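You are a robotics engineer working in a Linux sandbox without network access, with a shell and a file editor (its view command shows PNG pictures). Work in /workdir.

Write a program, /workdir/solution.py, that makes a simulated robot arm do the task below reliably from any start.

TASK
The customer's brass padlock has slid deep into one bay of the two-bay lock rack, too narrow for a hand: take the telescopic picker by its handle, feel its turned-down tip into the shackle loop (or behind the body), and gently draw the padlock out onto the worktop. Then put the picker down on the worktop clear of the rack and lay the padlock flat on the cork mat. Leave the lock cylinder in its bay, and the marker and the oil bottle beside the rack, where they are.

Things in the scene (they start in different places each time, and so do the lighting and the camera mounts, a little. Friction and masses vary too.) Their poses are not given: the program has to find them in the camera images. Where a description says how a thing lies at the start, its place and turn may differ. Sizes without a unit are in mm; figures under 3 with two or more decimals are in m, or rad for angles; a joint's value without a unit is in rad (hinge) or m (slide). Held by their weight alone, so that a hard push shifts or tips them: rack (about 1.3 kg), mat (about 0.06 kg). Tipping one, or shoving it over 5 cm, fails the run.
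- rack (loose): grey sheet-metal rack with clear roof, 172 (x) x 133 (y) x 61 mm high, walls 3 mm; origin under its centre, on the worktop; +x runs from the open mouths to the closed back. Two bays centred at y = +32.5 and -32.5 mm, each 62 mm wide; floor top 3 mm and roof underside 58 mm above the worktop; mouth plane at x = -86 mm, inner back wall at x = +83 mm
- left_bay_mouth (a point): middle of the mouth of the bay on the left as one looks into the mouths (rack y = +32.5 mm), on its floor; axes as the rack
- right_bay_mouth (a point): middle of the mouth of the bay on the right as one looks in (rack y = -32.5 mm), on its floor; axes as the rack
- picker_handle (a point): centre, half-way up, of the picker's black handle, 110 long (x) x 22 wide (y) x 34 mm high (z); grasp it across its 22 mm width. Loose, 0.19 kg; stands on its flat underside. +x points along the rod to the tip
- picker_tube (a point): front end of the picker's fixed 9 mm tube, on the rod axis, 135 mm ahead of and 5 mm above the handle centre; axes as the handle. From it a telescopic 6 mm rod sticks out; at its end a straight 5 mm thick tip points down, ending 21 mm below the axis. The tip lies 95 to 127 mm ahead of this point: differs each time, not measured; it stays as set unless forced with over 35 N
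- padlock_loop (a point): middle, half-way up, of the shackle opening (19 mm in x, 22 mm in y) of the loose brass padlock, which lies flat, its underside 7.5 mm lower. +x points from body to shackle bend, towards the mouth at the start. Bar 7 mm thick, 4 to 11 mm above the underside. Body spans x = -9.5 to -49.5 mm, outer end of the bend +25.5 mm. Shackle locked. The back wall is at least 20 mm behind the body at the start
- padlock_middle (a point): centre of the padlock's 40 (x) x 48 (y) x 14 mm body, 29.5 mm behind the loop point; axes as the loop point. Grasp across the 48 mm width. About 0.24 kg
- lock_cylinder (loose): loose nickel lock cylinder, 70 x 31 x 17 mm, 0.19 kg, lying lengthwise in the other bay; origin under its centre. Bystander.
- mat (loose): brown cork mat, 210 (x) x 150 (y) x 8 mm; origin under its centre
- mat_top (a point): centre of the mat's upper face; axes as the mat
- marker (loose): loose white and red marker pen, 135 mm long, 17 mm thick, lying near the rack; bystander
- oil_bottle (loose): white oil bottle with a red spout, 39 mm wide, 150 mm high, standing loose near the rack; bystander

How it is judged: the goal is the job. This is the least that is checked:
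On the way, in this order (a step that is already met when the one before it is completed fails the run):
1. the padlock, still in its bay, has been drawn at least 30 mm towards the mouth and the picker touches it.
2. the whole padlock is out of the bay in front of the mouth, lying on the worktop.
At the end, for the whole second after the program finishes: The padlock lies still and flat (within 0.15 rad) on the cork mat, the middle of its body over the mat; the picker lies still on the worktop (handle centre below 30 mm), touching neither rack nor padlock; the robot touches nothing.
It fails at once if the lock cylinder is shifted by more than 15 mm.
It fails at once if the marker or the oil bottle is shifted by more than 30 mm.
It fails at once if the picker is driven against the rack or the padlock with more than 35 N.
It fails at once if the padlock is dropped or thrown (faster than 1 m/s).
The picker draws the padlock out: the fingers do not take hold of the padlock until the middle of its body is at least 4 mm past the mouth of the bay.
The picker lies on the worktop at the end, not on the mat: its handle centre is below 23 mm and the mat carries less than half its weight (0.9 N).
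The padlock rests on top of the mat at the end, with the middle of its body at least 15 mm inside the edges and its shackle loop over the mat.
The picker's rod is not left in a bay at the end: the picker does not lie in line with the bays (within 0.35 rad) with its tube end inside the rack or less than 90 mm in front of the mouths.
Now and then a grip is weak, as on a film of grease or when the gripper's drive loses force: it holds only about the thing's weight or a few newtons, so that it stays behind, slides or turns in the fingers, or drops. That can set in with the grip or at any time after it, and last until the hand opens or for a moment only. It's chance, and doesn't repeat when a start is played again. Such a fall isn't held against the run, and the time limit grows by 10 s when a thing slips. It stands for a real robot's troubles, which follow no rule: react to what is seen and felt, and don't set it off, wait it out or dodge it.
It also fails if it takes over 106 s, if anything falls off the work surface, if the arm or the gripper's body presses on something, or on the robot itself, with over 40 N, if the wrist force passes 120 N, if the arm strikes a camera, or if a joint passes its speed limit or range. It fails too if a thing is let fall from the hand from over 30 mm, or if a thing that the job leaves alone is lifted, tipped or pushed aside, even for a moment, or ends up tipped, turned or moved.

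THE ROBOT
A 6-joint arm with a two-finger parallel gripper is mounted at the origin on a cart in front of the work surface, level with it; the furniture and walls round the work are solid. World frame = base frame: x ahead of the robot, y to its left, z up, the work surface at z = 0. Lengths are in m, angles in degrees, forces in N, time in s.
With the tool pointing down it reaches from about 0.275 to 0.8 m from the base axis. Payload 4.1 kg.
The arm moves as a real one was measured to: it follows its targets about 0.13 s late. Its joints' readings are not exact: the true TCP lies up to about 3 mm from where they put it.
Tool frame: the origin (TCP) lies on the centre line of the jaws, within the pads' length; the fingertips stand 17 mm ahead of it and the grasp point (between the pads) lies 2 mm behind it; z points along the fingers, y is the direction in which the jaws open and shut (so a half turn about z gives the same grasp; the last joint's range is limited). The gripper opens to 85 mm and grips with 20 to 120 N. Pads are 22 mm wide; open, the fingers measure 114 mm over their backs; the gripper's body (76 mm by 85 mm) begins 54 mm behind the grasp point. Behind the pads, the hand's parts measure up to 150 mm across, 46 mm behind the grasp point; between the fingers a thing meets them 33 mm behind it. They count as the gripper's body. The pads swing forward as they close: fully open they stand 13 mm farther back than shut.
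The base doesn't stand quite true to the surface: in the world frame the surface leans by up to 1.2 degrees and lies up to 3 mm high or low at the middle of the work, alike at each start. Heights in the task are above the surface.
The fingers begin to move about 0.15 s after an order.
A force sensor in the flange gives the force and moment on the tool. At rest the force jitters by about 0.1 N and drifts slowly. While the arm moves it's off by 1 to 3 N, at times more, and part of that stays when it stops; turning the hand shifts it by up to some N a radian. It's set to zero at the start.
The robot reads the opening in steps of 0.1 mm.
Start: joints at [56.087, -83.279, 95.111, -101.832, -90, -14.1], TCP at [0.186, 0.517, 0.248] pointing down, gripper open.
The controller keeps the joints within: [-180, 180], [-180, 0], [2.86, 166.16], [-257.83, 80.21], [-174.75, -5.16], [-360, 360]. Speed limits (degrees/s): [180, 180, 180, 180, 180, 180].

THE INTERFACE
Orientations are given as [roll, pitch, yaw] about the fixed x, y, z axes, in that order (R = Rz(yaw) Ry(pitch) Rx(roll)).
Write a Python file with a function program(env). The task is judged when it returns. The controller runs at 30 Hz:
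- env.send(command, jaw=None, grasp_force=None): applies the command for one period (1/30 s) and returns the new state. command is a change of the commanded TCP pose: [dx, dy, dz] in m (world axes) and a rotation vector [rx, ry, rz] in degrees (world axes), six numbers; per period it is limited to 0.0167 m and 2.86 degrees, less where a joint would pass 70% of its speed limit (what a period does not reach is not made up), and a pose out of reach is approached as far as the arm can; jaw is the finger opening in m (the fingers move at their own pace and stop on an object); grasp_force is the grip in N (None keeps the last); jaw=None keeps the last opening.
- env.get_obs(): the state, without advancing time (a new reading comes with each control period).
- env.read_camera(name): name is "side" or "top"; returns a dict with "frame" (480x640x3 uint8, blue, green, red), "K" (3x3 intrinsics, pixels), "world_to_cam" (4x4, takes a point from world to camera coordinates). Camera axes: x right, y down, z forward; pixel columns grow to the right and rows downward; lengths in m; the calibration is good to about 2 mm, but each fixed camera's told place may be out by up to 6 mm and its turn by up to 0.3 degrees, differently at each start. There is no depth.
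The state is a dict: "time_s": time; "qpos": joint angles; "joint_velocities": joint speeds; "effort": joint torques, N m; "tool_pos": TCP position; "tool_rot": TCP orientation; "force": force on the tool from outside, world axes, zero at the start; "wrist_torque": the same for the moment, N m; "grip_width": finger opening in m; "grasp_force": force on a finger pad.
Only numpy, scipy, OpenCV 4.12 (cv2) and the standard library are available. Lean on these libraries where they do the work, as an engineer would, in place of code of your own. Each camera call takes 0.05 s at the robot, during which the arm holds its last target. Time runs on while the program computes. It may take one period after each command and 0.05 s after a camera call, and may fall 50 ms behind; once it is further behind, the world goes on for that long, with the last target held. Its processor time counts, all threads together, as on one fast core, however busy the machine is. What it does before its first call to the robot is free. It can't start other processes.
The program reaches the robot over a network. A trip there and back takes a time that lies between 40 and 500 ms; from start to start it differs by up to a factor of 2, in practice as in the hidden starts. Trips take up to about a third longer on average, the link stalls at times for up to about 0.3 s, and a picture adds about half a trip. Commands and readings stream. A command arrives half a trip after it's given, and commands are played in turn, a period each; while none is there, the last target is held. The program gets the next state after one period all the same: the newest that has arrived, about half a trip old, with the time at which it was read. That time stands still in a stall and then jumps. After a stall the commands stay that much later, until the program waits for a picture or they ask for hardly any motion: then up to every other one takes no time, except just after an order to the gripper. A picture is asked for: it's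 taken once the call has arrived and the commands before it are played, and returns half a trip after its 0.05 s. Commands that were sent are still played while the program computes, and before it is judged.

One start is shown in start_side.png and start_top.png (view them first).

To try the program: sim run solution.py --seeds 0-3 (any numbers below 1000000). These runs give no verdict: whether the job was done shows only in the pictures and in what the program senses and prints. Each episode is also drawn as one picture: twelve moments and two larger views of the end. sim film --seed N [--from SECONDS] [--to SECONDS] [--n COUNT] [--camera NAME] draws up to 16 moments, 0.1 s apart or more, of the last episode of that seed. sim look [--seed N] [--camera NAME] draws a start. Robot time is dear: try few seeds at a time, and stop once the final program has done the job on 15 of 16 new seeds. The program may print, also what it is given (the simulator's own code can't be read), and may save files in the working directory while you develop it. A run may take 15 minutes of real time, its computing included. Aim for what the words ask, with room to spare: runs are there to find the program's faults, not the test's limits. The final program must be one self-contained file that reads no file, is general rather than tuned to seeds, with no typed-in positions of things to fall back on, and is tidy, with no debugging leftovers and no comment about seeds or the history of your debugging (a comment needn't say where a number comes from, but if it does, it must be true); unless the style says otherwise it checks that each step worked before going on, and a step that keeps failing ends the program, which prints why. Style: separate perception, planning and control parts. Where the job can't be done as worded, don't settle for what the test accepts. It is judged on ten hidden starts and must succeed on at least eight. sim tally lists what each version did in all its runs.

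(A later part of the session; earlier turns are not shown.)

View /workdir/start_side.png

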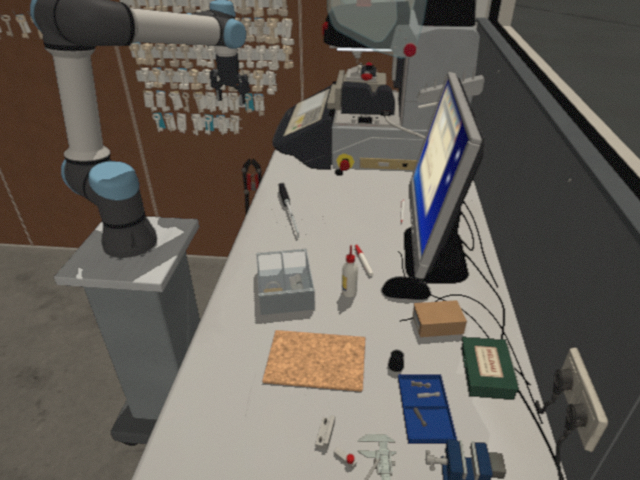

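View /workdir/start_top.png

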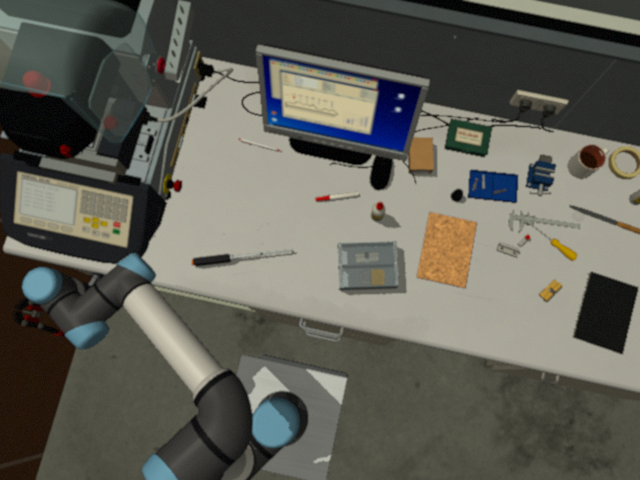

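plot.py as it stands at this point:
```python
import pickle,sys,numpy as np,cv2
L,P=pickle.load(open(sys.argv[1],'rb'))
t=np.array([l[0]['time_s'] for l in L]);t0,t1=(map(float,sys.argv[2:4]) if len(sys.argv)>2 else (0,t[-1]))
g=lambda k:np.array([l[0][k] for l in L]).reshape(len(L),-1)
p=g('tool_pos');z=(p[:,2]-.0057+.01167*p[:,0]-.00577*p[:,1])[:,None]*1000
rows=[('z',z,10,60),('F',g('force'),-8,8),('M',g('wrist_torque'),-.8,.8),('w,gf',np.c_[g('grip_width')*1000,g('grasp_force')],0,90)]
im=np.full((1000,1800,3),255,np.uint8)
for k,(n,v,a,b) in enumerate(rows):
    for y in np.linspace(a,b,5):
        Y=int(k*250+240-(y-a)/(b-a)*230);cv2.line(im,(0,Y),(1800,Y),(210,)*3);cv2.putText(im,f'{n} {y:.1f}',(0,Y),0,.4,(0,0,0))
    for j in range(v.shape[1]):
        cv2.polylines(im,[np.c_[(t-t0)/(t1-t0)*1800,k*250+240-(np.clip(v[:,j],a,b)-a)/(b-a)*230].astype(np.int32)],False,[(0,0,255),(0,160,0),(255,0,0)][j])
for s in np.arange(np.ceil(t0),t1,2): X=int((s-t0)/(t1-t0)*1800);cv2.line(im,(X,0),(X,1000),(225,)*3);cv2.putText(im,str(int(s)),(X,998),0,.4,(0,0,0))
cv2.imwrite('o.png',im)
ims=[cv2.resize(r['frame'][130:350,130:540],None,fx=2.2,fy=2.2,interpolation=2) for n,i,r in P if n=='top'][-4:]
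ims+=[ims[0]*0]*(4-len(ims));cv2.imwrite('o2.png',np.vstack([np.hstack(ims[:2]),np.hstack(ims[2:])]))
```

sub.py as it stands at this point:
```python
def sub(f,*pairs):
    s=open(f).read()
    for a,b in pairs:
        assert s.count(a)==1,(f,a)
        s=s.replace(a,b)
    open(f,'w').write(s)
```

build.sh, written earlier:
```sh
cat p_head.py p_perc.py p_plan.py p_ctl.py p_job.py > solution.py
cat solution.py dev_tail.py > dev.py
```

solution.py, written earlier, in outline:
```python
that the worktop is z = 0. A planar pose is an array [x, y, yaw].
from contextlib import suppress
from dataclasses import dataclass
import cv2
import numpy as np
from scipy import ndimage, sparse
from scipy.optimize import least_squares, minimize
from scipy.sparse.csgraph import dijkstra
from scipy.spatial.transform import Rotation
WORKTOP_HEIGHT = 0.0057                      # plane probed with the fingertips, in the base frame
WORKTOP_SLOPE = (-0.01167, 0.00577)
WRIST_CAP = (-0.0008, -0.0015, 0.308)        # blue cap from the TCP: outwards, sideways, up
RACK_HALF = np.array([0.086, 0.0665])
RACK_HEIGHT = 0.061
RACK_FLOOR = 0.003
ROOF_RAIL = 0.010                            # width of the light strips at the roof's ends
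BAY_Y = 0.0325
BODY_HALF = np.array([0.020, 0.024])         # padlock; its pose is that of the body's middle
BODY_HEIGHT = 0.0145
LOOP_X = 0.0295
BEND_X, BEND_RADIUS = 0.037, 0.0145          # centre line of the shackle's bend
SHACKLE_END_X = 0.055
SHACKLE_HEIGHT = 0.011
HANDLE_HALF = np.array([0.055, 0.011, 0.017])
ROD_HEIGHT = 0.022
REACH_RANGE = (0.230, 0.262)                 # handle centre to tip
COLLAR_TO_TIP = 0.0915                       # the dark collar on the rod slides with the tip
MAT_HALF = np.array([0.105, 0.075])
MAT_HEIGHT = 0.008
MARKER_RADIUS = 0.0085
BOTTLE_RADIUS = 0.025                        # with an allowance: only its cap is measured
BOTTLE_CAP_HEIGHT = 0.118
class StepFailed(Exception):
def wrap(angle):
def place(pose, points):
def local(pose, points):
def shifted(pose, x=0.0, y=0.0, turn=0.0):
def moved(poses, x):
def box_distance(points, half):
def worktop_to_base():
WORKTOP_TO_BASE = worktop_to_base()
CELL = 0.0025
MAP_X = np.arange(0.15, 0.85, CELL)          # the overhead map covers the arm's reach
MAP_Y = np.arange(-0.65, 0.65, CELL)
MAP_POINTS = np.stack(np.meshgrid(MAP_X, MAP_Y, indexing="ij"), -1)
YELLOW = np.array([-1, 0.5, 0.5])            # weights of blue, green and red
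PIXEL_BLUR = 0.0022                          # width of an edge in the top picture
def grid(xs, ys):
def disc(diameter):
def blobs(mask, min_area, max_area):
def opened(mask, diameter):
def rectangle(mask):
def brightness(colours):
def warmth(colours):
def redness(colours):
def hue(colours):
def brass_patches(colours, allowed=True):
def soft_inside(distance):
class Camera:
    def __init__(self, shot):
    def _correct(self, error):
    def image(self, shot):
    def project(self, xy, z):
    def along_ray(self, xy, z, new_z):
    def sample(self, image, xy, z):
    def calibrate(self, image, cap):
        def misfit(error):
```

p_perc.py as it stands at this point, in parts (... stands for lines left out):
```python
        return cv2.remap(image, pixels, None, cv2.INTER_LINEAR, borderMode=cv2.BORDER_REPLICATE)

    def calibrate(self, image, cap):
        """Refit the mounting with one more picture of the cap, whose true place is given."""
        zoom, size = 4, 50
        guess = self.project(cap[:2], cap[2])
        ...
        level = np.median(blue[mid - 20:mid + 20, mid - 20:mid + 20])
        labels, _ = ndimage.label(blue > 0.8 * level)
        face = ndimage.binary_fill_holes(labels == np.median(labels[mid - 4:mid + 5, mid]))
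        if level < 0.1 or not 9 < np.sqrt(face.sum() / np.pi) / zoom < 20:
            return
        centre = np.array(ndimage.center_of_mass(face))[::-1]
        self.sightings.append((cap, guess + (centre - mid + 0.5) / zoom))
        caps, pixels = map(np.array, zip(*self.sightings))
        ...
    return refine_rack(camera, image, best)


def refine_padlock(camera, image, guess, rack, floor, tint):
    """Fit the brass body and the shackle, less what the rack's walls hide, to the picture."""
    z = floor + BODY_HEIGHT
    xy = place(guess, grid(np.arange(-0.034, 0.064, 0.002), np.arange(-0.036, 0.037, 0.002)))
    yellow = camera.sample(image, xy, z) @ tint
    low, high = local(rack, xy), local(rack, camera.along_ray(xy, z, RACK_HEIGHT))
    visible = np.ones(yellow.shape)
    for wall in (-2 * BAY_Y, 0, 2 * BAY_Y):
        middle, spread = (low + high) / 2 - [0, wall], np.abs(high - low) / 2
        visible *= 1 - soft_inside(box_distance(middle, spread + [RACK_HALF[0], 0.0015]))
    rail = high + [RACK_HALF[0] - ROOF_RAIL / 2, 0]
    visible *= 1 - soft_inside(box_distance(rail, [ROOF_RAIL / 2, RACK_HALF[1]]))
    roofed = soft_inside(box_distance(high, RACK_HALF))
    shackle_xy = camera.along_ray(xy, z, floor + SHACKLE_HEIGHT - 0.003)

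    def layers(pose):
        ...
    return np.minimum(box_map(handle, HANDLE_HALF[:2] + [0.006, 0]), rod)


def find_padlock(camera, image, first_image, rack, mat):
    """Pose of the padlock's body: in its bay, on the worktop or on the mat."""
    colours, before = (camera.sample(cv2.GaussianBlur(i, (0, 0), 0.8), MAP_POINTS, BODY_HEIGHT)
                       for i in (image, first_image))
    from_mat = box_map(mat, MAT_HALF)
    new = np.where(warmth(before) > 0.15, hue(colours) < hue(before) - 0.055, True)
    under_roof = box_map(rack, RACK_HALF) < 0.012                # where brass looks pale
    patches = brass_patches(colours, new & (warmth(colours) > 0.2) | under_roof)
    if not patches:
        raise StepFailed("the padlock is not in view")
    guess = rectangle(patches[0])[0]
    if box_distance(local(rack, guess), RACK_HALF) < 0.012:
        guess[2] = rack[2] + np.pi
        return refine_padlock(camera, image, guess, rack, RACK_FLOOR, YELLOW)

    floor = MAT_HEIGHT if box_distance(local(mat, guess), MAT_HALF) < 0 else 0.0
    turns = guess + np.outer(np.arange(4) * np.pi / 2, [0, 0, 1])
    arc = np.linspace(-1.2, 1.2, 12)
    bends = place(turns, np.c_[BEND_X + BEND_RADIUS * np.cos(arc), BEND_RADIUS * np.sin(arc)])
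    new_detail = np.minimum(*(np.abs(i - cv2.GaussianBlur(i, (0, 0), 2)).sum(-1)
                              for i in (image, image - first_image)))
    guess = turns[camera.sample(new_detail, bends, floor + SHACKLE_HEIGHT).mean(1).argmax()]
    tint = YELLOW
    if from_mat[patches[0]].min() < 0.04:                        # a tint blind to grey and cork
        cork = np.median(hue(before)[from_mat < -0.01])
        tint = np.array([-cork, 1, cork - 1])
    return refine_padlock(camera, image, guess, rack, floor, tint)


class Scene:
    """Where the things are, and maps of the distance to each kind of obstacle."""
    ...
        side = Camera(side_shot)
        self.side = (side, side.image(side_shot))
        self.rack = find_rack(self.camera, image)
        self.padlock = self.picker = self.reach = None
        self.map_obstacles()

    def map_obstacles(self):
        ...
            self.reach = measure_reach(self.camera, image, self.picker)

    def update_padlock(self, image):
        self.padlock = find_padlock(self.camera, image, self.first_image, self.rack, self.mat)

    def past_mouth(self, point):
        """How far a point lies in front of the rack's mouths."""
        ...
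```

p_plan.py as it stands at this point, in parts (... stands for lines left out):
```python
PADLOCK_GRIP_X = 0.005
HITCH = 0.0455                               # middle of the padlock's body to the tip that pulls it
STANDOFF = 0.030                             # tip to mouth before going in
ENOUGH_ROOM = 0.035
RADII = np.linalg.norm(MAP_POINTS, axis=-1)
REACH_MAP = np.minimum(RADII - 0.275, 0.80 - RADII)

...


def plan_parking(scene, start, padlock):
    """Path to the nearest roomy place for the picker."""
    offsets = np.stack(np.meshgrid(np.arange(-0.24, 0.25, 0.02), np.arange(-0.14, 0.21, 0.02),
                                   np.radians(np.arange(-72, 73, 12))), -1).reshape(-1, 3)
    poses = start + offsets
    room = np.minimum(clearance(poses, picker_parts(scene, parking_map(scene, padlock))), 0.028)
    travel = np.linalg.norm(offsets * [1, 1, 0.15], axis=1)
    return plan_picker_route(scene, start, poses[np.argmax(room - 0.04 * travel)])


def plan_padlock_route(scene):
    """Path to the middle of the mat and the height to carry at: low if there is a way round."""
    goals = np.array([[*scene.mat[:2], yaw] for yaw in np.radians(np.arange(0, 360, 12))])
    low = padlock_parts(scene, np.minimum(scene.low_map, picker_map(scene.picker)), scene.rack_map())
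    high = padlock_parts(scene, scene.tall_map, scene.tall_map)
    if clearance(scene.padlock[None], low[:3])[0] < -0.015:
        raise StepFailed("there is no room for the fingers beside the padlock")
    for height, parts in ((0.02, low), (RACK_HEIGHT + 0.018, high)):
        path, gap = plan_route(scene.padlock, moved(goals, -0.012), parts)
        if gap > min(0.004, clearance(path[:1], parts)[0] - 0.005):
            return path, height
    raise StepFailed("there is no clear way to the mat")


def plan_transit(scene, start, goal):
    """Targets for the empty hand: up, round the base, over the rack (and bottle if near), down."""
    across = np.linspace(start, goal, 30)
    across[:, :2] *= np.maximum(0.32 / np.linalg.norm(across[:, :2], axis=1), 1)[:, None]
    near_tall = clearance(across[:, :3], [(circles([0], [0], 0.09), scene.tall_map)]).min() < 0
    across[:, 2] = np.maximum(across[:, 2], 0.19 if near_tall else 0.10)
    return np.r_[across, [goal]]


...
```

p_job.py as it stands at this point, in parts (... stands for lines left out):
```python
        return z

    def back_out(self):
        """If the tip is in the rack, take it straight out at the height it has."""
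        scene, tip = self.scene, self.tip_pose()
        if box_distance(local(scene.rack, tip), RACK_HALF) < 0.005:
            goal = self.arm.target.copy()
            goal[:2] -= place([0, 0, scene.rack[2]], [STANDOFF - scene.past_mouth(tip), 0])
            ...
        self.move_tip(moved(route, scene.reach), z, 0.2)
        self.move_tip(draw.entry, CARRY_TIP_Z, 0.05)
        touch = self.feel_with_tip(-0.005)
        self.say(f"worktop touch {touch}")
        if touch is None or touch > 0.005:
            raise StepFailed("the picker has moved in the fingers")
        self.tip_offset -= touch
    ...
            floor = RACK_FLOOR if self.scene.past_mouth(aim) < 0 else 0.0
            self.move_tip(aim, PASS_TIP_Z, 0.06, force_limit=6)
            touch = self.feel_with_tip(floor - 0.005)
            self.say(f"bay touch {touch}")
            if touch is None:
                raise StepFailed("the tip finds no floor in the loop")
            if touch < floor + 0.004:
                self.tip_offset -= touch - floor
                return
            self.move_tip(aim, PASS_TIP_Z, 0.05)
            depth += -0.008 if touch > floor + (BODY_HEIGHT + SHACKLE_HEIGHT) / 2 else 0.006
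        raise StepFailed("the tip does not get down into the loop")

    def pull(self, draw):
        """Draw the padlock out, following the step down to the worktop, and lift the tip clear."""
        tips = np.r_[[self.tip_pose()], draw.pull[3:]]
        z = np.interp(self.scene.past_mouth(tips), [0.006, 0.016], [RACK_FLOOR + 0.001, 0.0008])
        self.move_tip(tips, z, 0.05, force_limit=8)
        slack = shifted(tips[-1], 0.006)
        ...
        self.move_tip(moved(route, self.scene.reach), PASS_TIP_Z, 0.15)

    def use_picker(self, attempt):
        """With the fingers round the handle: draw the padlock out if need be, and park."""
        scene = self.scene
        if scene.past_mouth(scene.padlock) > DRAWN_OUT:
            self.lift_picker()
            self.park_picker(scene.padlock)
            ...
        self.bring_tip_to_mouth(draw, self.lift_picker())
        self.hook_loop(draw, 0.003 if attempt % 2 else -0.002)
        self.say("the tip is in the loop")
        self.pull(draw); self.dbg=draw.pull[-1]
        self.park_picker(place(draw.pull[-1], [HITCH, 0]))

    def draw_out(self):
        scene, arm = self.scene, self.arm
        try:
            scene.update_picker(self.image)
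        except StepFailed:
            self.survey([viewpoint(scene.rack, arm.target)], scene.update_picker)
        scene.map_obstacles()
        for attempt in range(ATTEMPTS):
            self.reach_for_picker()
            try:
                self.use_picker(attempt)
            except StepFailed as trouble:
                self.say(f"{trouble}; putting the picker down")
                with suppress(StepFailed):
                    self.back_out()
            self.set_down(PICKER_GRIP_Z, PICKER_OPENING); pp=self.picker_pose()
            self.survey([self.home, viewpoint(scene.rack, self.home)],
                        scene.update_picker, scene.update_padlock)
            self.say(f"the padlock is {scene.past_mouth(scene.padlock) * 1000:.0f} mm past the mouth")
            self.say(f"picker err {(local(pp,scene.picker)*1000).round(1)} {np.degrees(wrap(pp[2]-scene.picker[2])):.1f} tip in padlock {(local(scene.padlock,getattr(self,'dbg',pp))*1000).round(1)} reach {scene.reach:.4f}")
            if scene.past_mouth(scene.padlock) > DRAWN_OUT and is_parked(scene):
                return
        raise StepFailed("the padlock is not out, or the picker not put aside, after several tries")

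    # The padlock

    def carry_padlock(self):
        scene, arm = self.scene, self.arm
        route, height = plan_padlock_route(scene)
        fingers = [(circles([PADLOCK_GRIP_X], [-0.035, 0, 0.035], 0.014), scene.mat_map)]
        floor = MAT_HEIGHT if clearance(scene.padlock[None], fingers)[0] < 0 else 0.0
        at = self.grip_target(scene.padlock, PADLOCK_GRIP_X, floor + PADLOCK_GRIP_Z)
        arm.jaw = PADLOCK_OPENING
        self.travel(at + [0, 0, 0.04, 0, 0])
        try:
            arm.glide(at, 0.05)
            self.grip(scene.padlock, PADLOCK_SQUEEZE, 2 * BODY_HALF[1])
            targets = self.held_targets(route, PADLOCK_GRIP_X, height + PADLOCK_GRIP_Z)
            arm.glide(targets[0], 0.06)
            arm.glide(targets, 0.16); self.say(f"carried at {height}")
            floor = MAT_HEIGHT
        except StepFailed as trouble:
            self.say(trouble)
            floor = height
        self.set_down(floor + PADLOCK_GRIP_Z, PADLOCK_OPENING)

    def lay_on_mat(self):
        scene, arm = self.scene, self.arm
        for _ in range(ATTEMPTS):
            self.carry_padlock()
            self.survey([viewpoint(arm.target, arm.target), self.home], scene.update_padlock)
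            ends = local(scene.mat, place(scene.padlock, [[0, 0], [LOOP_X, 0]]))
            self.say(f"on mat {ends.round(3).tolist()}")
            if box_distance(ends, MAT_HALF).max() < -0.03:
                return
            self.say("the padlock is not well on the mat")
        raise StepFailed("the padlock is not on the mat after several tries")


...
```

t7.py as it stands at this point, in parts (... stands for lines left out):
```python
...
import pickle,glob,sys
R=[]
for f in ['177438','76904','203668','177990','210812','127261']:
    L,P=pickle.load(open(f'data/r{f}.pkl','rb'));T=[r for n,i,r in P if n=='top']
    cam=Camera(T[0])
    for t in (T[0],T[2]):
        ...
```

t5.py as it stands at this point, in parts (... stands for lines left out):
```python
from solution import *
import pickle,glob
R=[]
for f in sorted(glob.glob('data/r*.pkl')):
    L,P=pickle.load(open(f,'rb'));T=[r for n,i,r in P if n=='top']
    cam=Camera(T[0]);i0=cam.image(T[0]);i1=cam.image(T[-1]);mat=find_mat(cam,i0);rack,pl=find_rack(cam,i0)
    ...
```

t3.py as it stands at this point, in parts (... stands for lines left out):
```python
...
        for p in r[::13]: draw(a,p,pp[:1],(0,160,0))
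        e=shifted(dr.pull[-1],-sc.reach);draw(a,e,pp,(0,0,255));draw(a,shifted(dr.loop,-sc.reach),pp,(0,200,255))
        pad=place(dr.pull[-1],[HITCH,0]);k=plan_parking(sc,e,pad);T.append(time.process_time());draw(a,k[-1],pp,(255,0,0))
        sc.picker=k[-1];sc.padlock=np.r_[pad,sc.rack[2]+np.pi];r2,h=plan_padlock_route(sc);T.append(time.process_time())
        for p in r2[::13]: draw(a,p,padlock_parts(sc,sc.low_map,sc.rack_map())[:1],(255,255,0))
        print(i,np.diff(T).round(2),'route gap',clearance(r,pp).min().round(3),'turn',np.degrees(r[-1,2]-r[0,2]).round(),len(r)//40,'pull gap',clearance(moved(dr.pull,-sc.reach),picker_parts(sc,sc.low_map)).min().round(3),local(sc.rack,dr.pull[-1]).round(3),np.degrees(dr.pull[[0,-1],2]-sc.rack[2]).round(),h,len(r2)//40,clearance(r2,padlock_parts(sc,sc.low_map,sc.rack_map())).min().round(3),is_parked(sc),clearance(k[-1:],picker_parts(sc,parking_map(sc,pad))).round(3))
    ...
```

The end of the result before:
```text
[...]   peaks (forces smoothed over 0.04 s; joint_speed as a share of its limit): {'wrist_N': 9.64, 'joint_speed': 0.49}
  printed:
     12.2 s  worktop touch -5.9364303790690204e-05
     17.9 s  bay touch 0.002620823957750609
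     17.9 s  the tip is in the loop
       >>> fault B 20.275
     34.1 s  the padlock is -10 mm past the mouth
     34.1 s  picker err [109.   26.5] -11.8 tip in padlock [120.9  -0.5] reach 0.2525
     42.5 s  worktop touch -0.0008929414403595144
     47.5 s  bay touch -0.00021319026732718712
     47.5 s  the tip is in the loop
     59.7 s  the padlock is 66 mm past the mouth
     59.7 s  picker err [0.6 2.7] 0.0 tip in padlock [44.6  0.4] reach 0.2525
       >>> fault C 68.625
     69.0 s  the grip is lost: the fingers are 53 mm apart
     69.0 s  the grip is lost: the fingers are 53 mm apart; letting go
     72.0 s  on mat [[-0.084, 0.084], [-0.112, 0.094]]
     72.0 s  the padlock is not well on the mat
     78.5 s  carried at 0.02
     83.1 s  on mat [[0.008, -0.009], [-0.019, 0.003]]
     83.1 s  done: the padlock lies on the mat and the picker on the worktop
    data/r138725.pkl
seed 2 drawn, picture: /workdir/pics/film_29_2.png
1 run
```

View /workdir/pics/film_31_15.png

View /workdir/pics/film_29_2.png

```bash
cd /workdir; python3 plot.py data/r194105.pkl
```

View /workdir/o2.png

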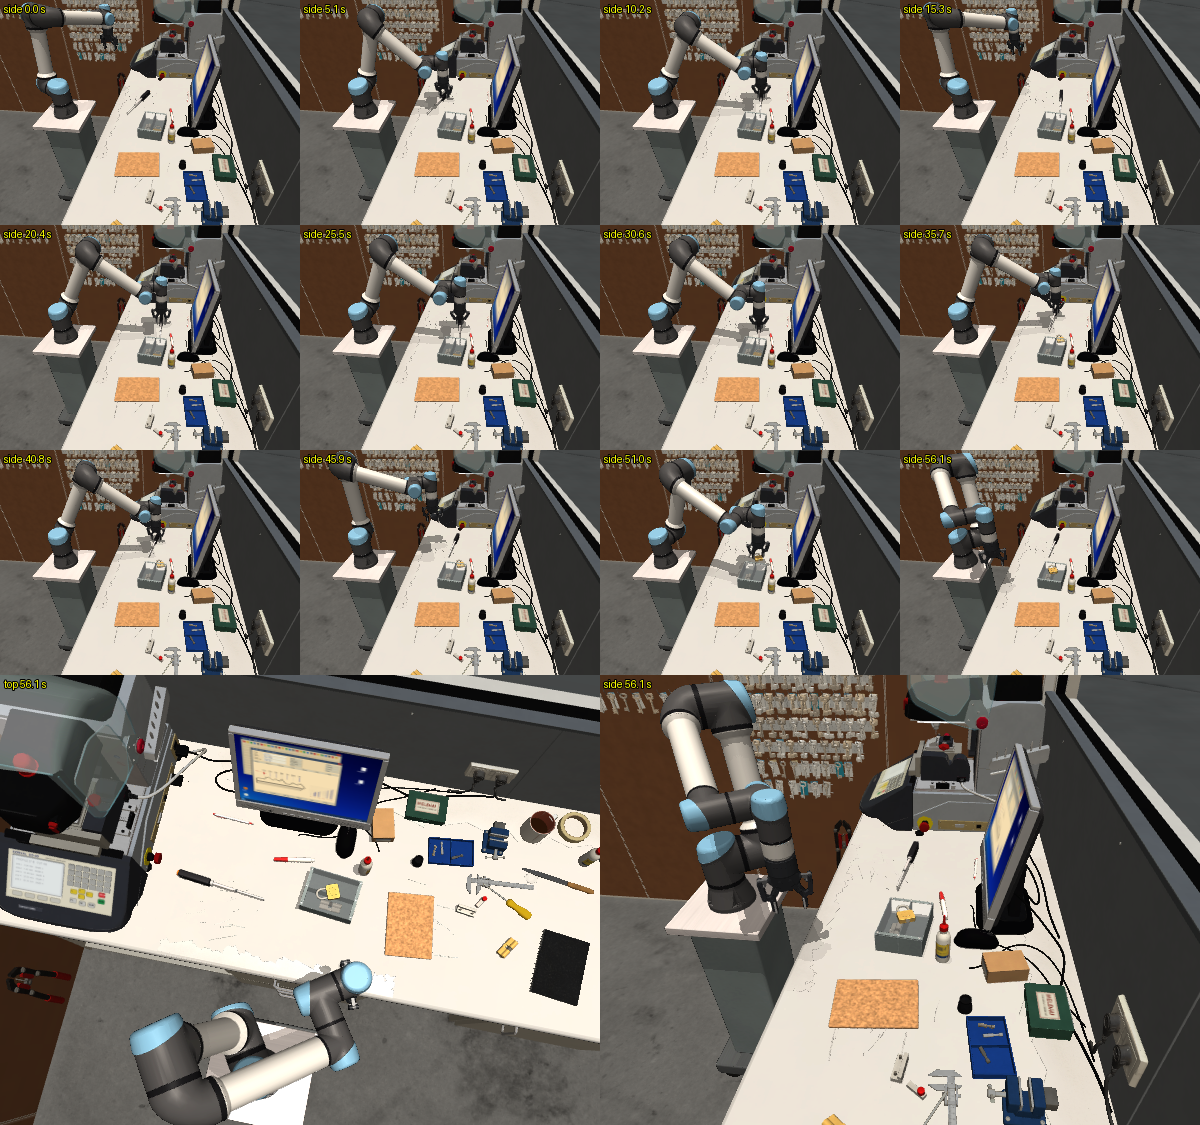

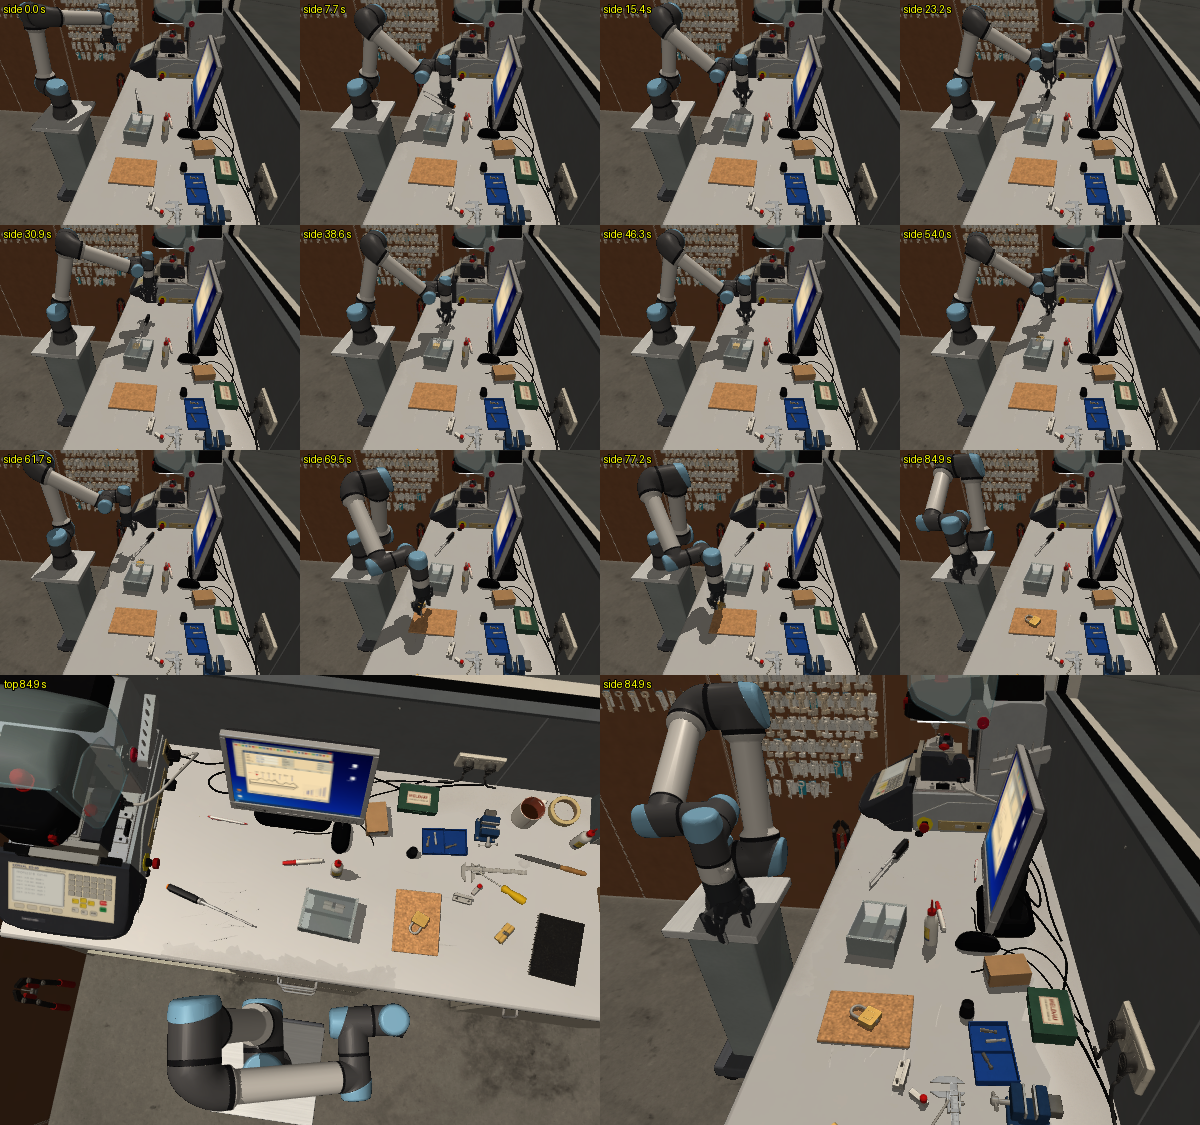

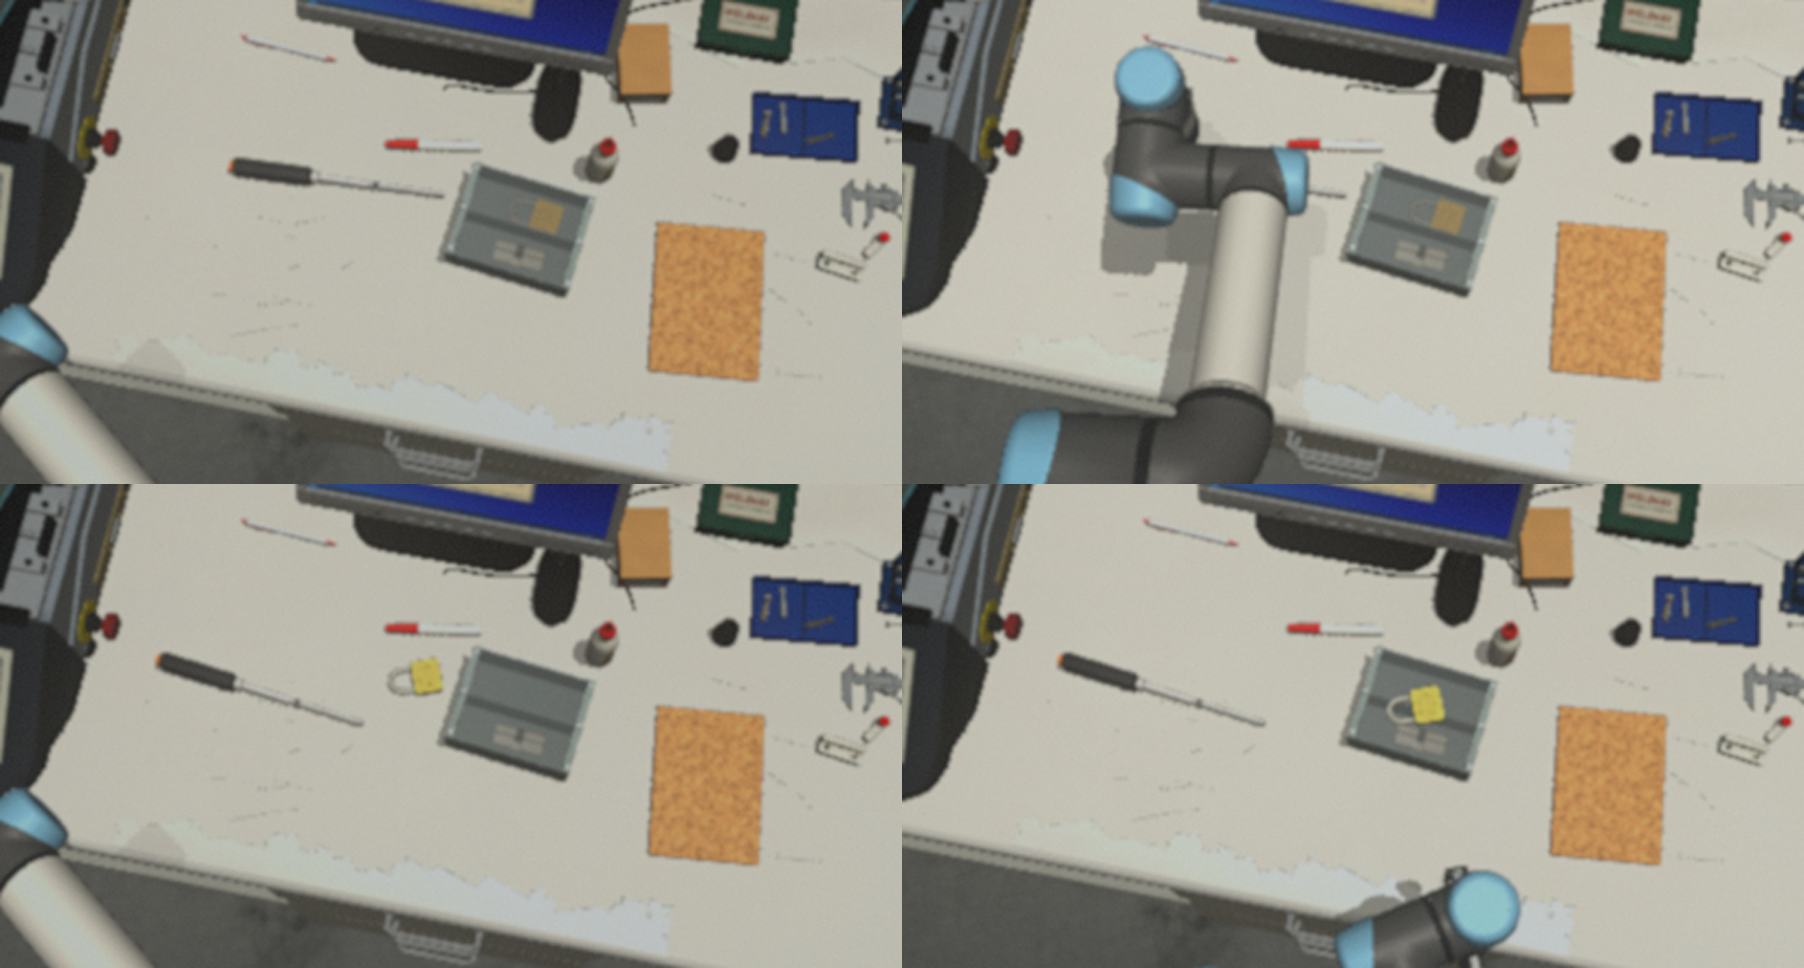

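```bash
cd /workdir; python3 - <<'E'
from sub import sub
sub('p_perc.py',
('''def find_padlock(camera, image, first_image, rack, mat):
    """Pose of the padlock's body: in its bay, on the worktop or on the mat."""
''','''def find_padlock(camera, image, first_image, rack, mat, carried):
    """Pose of the padlock's body and the height it lies at.

    Seen within the rack's outline it is in its bay, or on the roof once it has been `carried`.
    """
'''),
('''    from_mat = box_map(mat, MAT_HALF)
    new = np.where(warmth(before) > 0.15, hue(colours) < hue(before) - 0.055, True)
''','''    new = (warmth(before) < 0.15) | (hue(colours) < hue(before) - 0.055)
'''),
('''    if box_distance(local(rack, guess), RACK_HALF) < 0.012:
        guess[2] = rack[2] + np.pi
        return refine_padlock(camera, image, guess, rack, RACK_FLOOR, YELLOW)

    floor = MAT_HEIGHT if box_distance(local(mat, guess), MAT_HALF) < 0 else 0.0
''','''    if not carried and box_distance(local(rack, guess), RACK_HALF) < 0.012:
        guess[2] = rack[2] + np.pi
        return refine_padlock(camera, image, guess, rack, RACK_FLOOR, YELLOW), RACK_FLOOR

    floor = MAT_HEIGHT if box_distance(local(mat, guess), MAT_HALF) < 0 else 0.0
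    raised = camera.along_ray(guess[:2], BODY_HEIGHT, BODY_HEIGHT + RACK_HEIGHT)
    if carried and box_distance(local(rack, raised), RACK_HALF) < 0:
        floor, guess[:2] = RACK_HEIGHT, raised
'''),
('''    tint = YELLOW
''','''    tint, from_mat = YELLOW, box_map(mat, MAT_HALF)
'''),
('rack, floor, tint)\n\n\nclass','rack, floor, tint), floor\n\n\nclass'),
('''    visible = np.ones(yellow.shape)
    for wall in (-2 * BAY_Y, 0, 2 * BAY_Y):
        middle, spread = (low + high) / 2 - [0, wall], np.abs(high - low) / 2
        visible *= 1 - soft_inside(box_distance(middle, spread + [RACK_HALF[0], 0.0015]))
    rail = high + [RACK_HALF[0] - ROOF_RAIL / 2, 0]
    visible *= 1 - soft_inside(box_distance(rail, [ROOF_RAIL / 2, RACK_HALF[1]]))
''','''    visible = np.ones(yellow.shape)
    if floor < RACK_HEIGHT:
        for wall in (-2 * BAY_Y, 0, 2 * BAY_Y):
            middle, spread = (low + high) / 2 - [0, wall], np.abs(high - low) / 2
            visible *= 1 - soft_inside(box_distance(middle, spread + [RACK_HALF[0], 0.0015]))
        rail = high + [RACK_HALF[0] - ROOF_RAIL / 2, 0]
        visible *= 1 - soft_inside(box_distance(rail, [ROOF_RAIL / 2, RACK_HALF[1]]))
'''),
('''        self.padlock = find_padlock(self.camera, image, self.first_image, self.rack, self.mat)
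''','''        self.padlock, self.padlock_floor = find_padlock(
            self.camera, image, self.first_image, self.rack, self.mat, self.padlock_carried)
'''),
('''        self.padlock = self.picker = self.reach = None
''','''        self.padlock = self.padlock_floor = self.picker = self.reach = None
        self.padlock_carried = False
'''),
('''        if level < 0.1 or not 9 < np.sqrt(face.sum() / np.pi) / zoom < 20:
            return
''','''        radius = np.sqrt(face.sum() / np.pi)
        outer_radius = cv2.minEnclosingCircle(np.argwhere(face).astype(np.float32))[1]
        if level < 0.1 or not 9 < radius / zoom < 20 or radius < 0.85 * outer_radius:
            return                                               # not a clean disc
'''),
('''"""Refit the mounting with one more picture of the cap, whose true place is given."""''','''"""Refit the mounting with one more picture of the cap, whose place the arm tells."""'''),
)
sub('p_plan.py',
('''    travel = np.linalg.norm(offsets * [1, 1, 0.15], axis=1)
    return plan_picker_route(scene, start, poses[np.argmax(room - 0.04 * travel)])
''','''    lane = np.minimum(scene.past_mouth(place(poses, [scene.reach, 0])), 0.15)
    travel = np.linalg.norm(offsets * [1, 1, 0.15], axis=1)
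    return plan_picker_route(scene, start, poses[np.argmax(room + 0.25 * lane - 0.04 * travel)])
'''),
('"""Path to the nearest roomy place for the picker."""','"""Path to a near, roomy place for the picker that leaves a lane in front of the mouths."""'),
('np.radians(np.arange(-72, 73, 12))','np.radians(np.arange(-84, 85, 12))'),
('''    low = padlock_parts(scene, np.minimum(scene.low_map, picker_map(scene.picker)), scene.rack_map())
    high = padlock_parts(scene, scene.tall_map, scene.tall_map)
    if clearance(scene.padlock[None], low[:3])[0] < -0.015:
        raise StepFailed("there is no room for the fingers beside the padlock")
    for height, parts in ((0.02, low), (RACK_HEIGHT + 0.018, high)):
        path, gap = plan_route(scene.padlock, moved(goals, -0.012), parts)
        if gap > min(0.004, clearance(path[:1], parts)[0] - 0.005):
''','''    ways = [(RACK_HEIGHT + CARRY_HEIGHT, padlock_parts(scene, scene.tall_map, scene.tall_map))]
    if scene.padlock_floor < RACK_HEIGHT:
        low_map = np.minimum(scene.low_map, picker_map(scene.picker))
        ways.insert(0, (CARRY_HEIGHT, padlock_parts(scene, low_map, scene.rack_map())))
        if clearance(scene.padlock[None], ways[0][1][:3])[0] < -0.02:
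            raise StepFailed("there is no room for the fingers beside the padlock")
    for height, parts in ways:
        path, gap = plan_route(scene.padlock, moved(goals, -0.012), parts)
        if gap > min(0.004, clearance(path[:1], parts)[0] - 0.005):
'''),
('ENOUGH_ROOM = 0.035\n','CARRY_HEIGHT = 0.02                          # of the padlock: low, in case the grip fails\nENOUGH_ROOM = 0.035\n'),
('''    """Targets for the empty hand: up, round the base, over the rack (and bottle if near), down."""
    across = np.linspace(start, goal, 30)
    across[:, :2] *= np.maximum(0.32 / np.linalg.norm(across[:, :2], axis=1), 1)[:, None]
    near_tall = clearance(across[:, :3], [(circles([0], [0], 0.09), scene.tall_map)]).min() < 0
    across[:, 2] = np.maximum(across[:, 2], 0.19 if near_tall else 0.10)
''','''    """Targets for the empty hand: up, across and down.

    The way across bows towards the base to avoid tall things, and clears the bottle if near one.
    """
    line = np.linspace(start, goal, 30)
    radii = np.linalg.norm(line[:, :2], axis=1)

    def bowed(bow):
        path = line.copy()
        new_radii = np.maximum(radii - bow * np.sin(np.linspace(0, np.pi, len(line))), 0.32)
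        path[:, :2] *= (new_radii / radii)[:, None]
        return path

    def overlap(path):
        return np.maximum(-clearance(path[:, :3], [(circles([0], [0], 0.085), scene.tall_map)]), 0)

    across = bowed(min((0, 0.04, 0.08, 0.12), key=lambda b: overlap(bowed(b)).mean() + 0.01 * b))
    across[:, 2] = np.maximum(across[:, 2], 0.19 if overlap(across).any() else 0.10)
'''),
)
sub('p_job.py',
('        self.say(f"worktop touch {touch}")\n',''),
('            self.say(f"bay touch {touch}")\n',''),
('''            self.move_tip(aim, PASS_TIP_Z, 0.05)
''','''            self.say(f"the tip has landed on the padlock, {touch * 1000:.0f} mm up")
            self.move_tip(aim, PASS_TIP_Z, 0.05)
'''),
('''        tips = np.r_[[self.tip_pose()], draw.pull[3:]]
        z = np.interp(self.scene.past_mouth(tips),''','''        tip, past_mouth = self.tip_pose(), self.scene.past_mouth
        tips = np.r_[[tip], draw.pull[past_mouth(draw.pull) > past_mouth(tip) + 0.01]]
        z = np.interp(past_mouth(tips),'''),
('; self.dbg=draw.pull[-1]',''),('; pp=self.picker_pose()',''),
('''            self.reach_for_picker()
            try:
                self.use_picker(attempt)
''','''            try:
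                self.use_picker(attempt)
'''),
('''        """With the fingers round the handle: draw the padlock out if need be, and park."""
        scene = self.scene
''','''        """Take the picker, draw the padlock out if need be, and carry the picker aside."""
        scene = self.scene
        self.reach_for_picker()
'''),
('''        """If the tip is in the rack, take it straight out at the height it has."""''','''        """If the held picker's tip is in the rack, take it straight out at the height it has."""'''),
('if box_distance(local(scene.rack, tip), RACK_HALF) < 0.005:','if self.arm.held_width and box_distance(local(scene.rack, tip), RACK_HALF) < 0.005:'),
('''            self.say(f"picker err {(local(pp,scene.picker)*1000).round(1)} {np.degrees(wrap(pp[2]-scene.picker[2])):.1f} tip in padlock {(local(scene.padlock,getattr(self,'dbg',pp))*1000).round(1)} reach {scene.reach:.4f}")\n''',''),
('''            self.say(f"the padlock is {scene.past_mouth(scene.padlock) * 1000:.0f} mm past the mouth")
''','''            out, parked = scene.past_mouth(scene.padlock), is_parked(scene)
            self.say(f"the padlock is {out * 1000:.0f} mm past the mouth, "
                     f"the picker {'is' if parked else 'is not'} put aside")
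'''),
('if scene.past_mouth(scene.padlock) > DRAWN_OUT and is_parked(scene):','if out > DRAWN_OUT and parked:'),
('''        floor = MAT_HEIGHT if clearance(scene.padlock[None], fingers)[0] < 0 else 0.0
''','''        floor = MAT_HEIGHT if clearance(scene.padlock[None], fingers)[0] < 0 else 0.0
        floor = max(floor, scene.padlock_floor)
'''),
('''        try:
            arm.glide(at, 0.05)
''','''        scene.padlock_carried = True
        try:
            arm.glide(at, 0.05)
'''),
('''            arm.glide(targets, 0.16); self.say(f"carried at {height}")
''','''            arm.glide(targets, 0.16)
            arm.glide(self.held_targets(route[-1], PADLOCK_GRIP_X, CARRY_HEIGHT + PADLOCK_GRIP_Z), 0.05)
'''),
('''            self.say(trouble)
            floor = height
''','''            self.say(f"{trouble}; putting the padlock down")
            floor = 0.0
'''),
('''            self.say(f"on mat {ends.round(3).tolist()}")
            if box_distance(ends, MAT_HALF).max() < -0.03:
                return
            self.say("the padlock is not well on the mat")
''','''            margin = -box_distance(ends, MAT_HALF).max()
            self.say(f"the padlock is {margin * 1000:.0f} mm inside the mat's edges")
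            if margin > 0.03:
                return
'''),
('''    def carry_padlock(self):
''','''    def carry_padlock(self):
        """Grip the padlock across its body, carry it to the mat and lower it until it rests."""
'''),
('''    def draw_out(self):
''','''    def draw_out(self):
        """Use the picker until a picture shows the padlock out and the picker put aside."""
'''),
('''    def lay_on_mat(self):
''','''    def lay_on_mat(self):
        """Carry the padlock until a picture shows it well inside the mat."""
'''),
)
E
sh build.sh
sed -i 's/^        sc.picker=k\[-1\];/        sc.padlock_floor=0;sc.picker=k[-1];/' t3.py
python3 - <<'E'
import pickle,glob
for k,f in enumerate(['177438','203668','148267','194105','177990','136757','189144','138725','160382','76904','210812','209635']):
    L,P=pickle.load(open(f'data/r{f}.pkl','rb'));pickle.dump({'top':[P[0][2]],'side':[P[1][2]]},open(f'data/s{100+k}.pkl','wb'))
E
python3 t3.py 0; python3 t3.py 100
cat > t9.py <<'E'
from solution import *
import pickle,glob
for f in sorted(glob.glob('data/r*.pkl')):
    L,P=pickle.load(open(f,'rb'));cam=Camera(P[0][2]);n=0
    for nm,i,r in P:
        if nm!='top':continue
        class E:
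            def get_obs(s): return L[max(i-1,0)][0]
        cam.calibrate(cam.image(r),Arm(E()).cap());n+=1
    print(f,n,len(cam.sightings),np.array([np.linalg.norm(cam.project(c[:2],c[2])-p) for c,p in cam.sightings]).round(2))
E
python3 t9.py
```

View /workdir/o.png

```text
0 [1.17 0.92 0.07 0.12 0.25] route gap 0.023 turn -107.0 1 pull gap 0.022 [-0.182 -0.05 ] [  0. -10.] 0.02 4 0.02 True [0.032]
1 [1.05 0.97 0.06 0.12 0.2 ] route gap 0.024 turn -37.0 1 pull gap 0.103 [-0.216 -0.033] [0. 0.] 0.02 3 0.033 True [0.037]
2 [0.7  0.84 0.08 0.11 0.26] route gap 0.023 turn 160.0 1 pull gap 0.078 [-0.216 -0.033] [0. 0.] 0.02 4 0.03 True [0.03]
3 [0.97 1.   0.08 0.14 0.26] route gap 0.023 turn -10.0 1 pull gap 0.087 [-0.196 -0.032] [0. 0.] 0.02 4 0.028 True [0.03]
4 [0.7  0.86 0.07 0.12 0.22] route gap 0.024 turn -66.0 1 pull gap 0.054 [-0.196 -0.032] [ 0. 30.] 0.02 4 0.027 True [0.03]
5 [0.86 0.96 0.12 0.14 0.23] route gap 0.019 turn 170.0 1 pull gap 0.044 [-0.196 -0.003] [9. 9.] 0.02 4 0.033 True [0.028]
6 [1.   0.85 0.06 0.11 0.21] route gap 0.023 turn -30.0 1 pull gap 0.035 [-0.216  0.014] [ 0. 30.] 0.02 4 0.026 True [0.03]
7 [0.73 0.87 0.08 0.13 0.21] route gap 0.025 turn -132.0 2 pull gap 0.066 [-0.197 -0.033] [0. 0.] 0.02 4 0.033 True [0.035]
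8 [0.71 0.92 0.06 0.14 0.27] route gap 0.023 turn -45.0 1 pull gap 0.039 [-0.196  0.032] [ 0. 10.] 0.02 4 0.027 True [0.042]
9 [0.86 0.87 0.06 0.12 0.2 ] route gap 0.025 turn -30.0 1 pull gap 0.043 [-0.197  0.032] [0. 0.] 0.02 4 0.015 True [0.034]
10 [0.91 1.01 0.11 0.15 0.26] route gap 0.023 turn -36.0 2 pull gap 0.036 [-0.181 -0.015] [12. 12.] 0.02 4 0.012 True [0.034]
11 [1.   0.85 0.07 0.12 0.22] route gap 0.024 turn -67.0 2 pull gap 0.036 [-0.196  0.033] [  0. -30.] 0.02 5 0.032 True [0.028]
100 [1.   0.97 0.09 0.14 0.26] route gap 0.023 turn -57.0 3 pull gap 0.039 [-0.216 -0.032] [0. 0.] 0.02 4 0.033 True [0.037]
101 [1.02 0.84 0.09 0.12 0.21] route gap 0.023 turn -93.0 1 pull gap 0.051 [-0.196 -0.033] [0. 0.] 0.02 3 0.022 True [0.038]
102 [0.93 0.85 0.07 0.12 0.24] route gap 0.023 turn -95.0 1 pull gap 0.077 [-0.196  0.033] [0. 0.] 0.02 5 0.028 True [0.038]
103 [0.65 0.93 0.06 0.14 0.26] route gap 0.024 turn 26.0 2 pull gap 0.035 [-0.181 -0.002] [12. 12.] 0.02 4 0.02 True [0.034]
104 [0.86 0.94 0.1  0.13 0.3 ] route gap 0.024 turn -163.0 1 pull gap 0.075 [-0.196 -0.032] [0. 0.] 0.02 5 0.016 True [0.032]
105 [0.82 0.88 0.09 0.12 0.25] route gap 0.024 turn -136.0 2 pull gap 0.065 [-0.197  0.014] [0. 0.] 0.02 4 0.025 True [0.032]
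106 [0.95 0.98 0.15 0.11 0.23] route gap 0.023 turn 149.0 1 pull gap 0.043 [-0.216 -0.002] [0. 0.] 0.02 5 0.03 True [0.03]
107 [0.53 0.75 0.09 0.12 0.23] route gap 0.023 turn 160.0 1 pull gap 0.078 [-0.216 -0.033] [0. 0.] 0.02 4 0.03 True [0.03]
108 [0.78 0.74 0.05 0.08 0.19] route gap 0.023 turn -107.0 1 pull gap 0.022 [-0.182 -0.05 ] [  0. -10.] 0.02 4 0.02 True [0.032]
109 [1.1  0.93 0.09 0.11 0.23] route gap 0.023 turn -36.0 2 pull gap 0.036 [-0.181 -0.015] [12. 12.] 0.02 4 0.012 True [0.034]
110 [0.81 0.67 0.05 0.09 0.16] route gap 0.023 turn -30.0 1 pull gap 0.035 [-0.216  0.014] [ 0. 30.] 0.02 4 0.026 True [0.03]
111 [0.63 0.68 0.06 0.11 0.17] route gap 0.025 turn -30.0 1 pull gap 0.043 [-0.197  0.032] [0. 0.] 0.02 4 0.015 True [0.034]
data/r127261.pkl 4 4 [0.02 0.18 0.03 0.12]
data/r136757.pkl 4 4 [0.03 0.14 0.03 0.08]
data/r138725.pkl 7 7 [0.04 0.17 0.07 0.28 0.15 0.1  0.11]
data/r148267.pkl 4 4 [0.04 0.25 0.13 0.15]
data/r160382.pkl 4 4 [0.16 0.1  0.09 0.02]
data/r177438.pkl 4 4 [0.02 0.23 0.09 0.13]
data/r177990.pkl 4 4 [0.01 0.18 0.09 0.06]
data/r189144.pkl 6 6 [0.03 0.13 0.03 0.17 0.07 0.22]
data/r194105.pkl 6 6 [0.05 0.08 0.11 0.24 0.1  0.17]
data/r203668.pkl 4 4 [0.03 0.14 0.1  0.04]
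data/r209635.pkl 4 4 [0.11 0.27 0.11 0.07]
data/r210812.pkl 4 4 [0.06 0.16 0.08 0.07]
data/r76904.pkl 5 5 [0.06 0.2  0.07 0.08 0.12]
```

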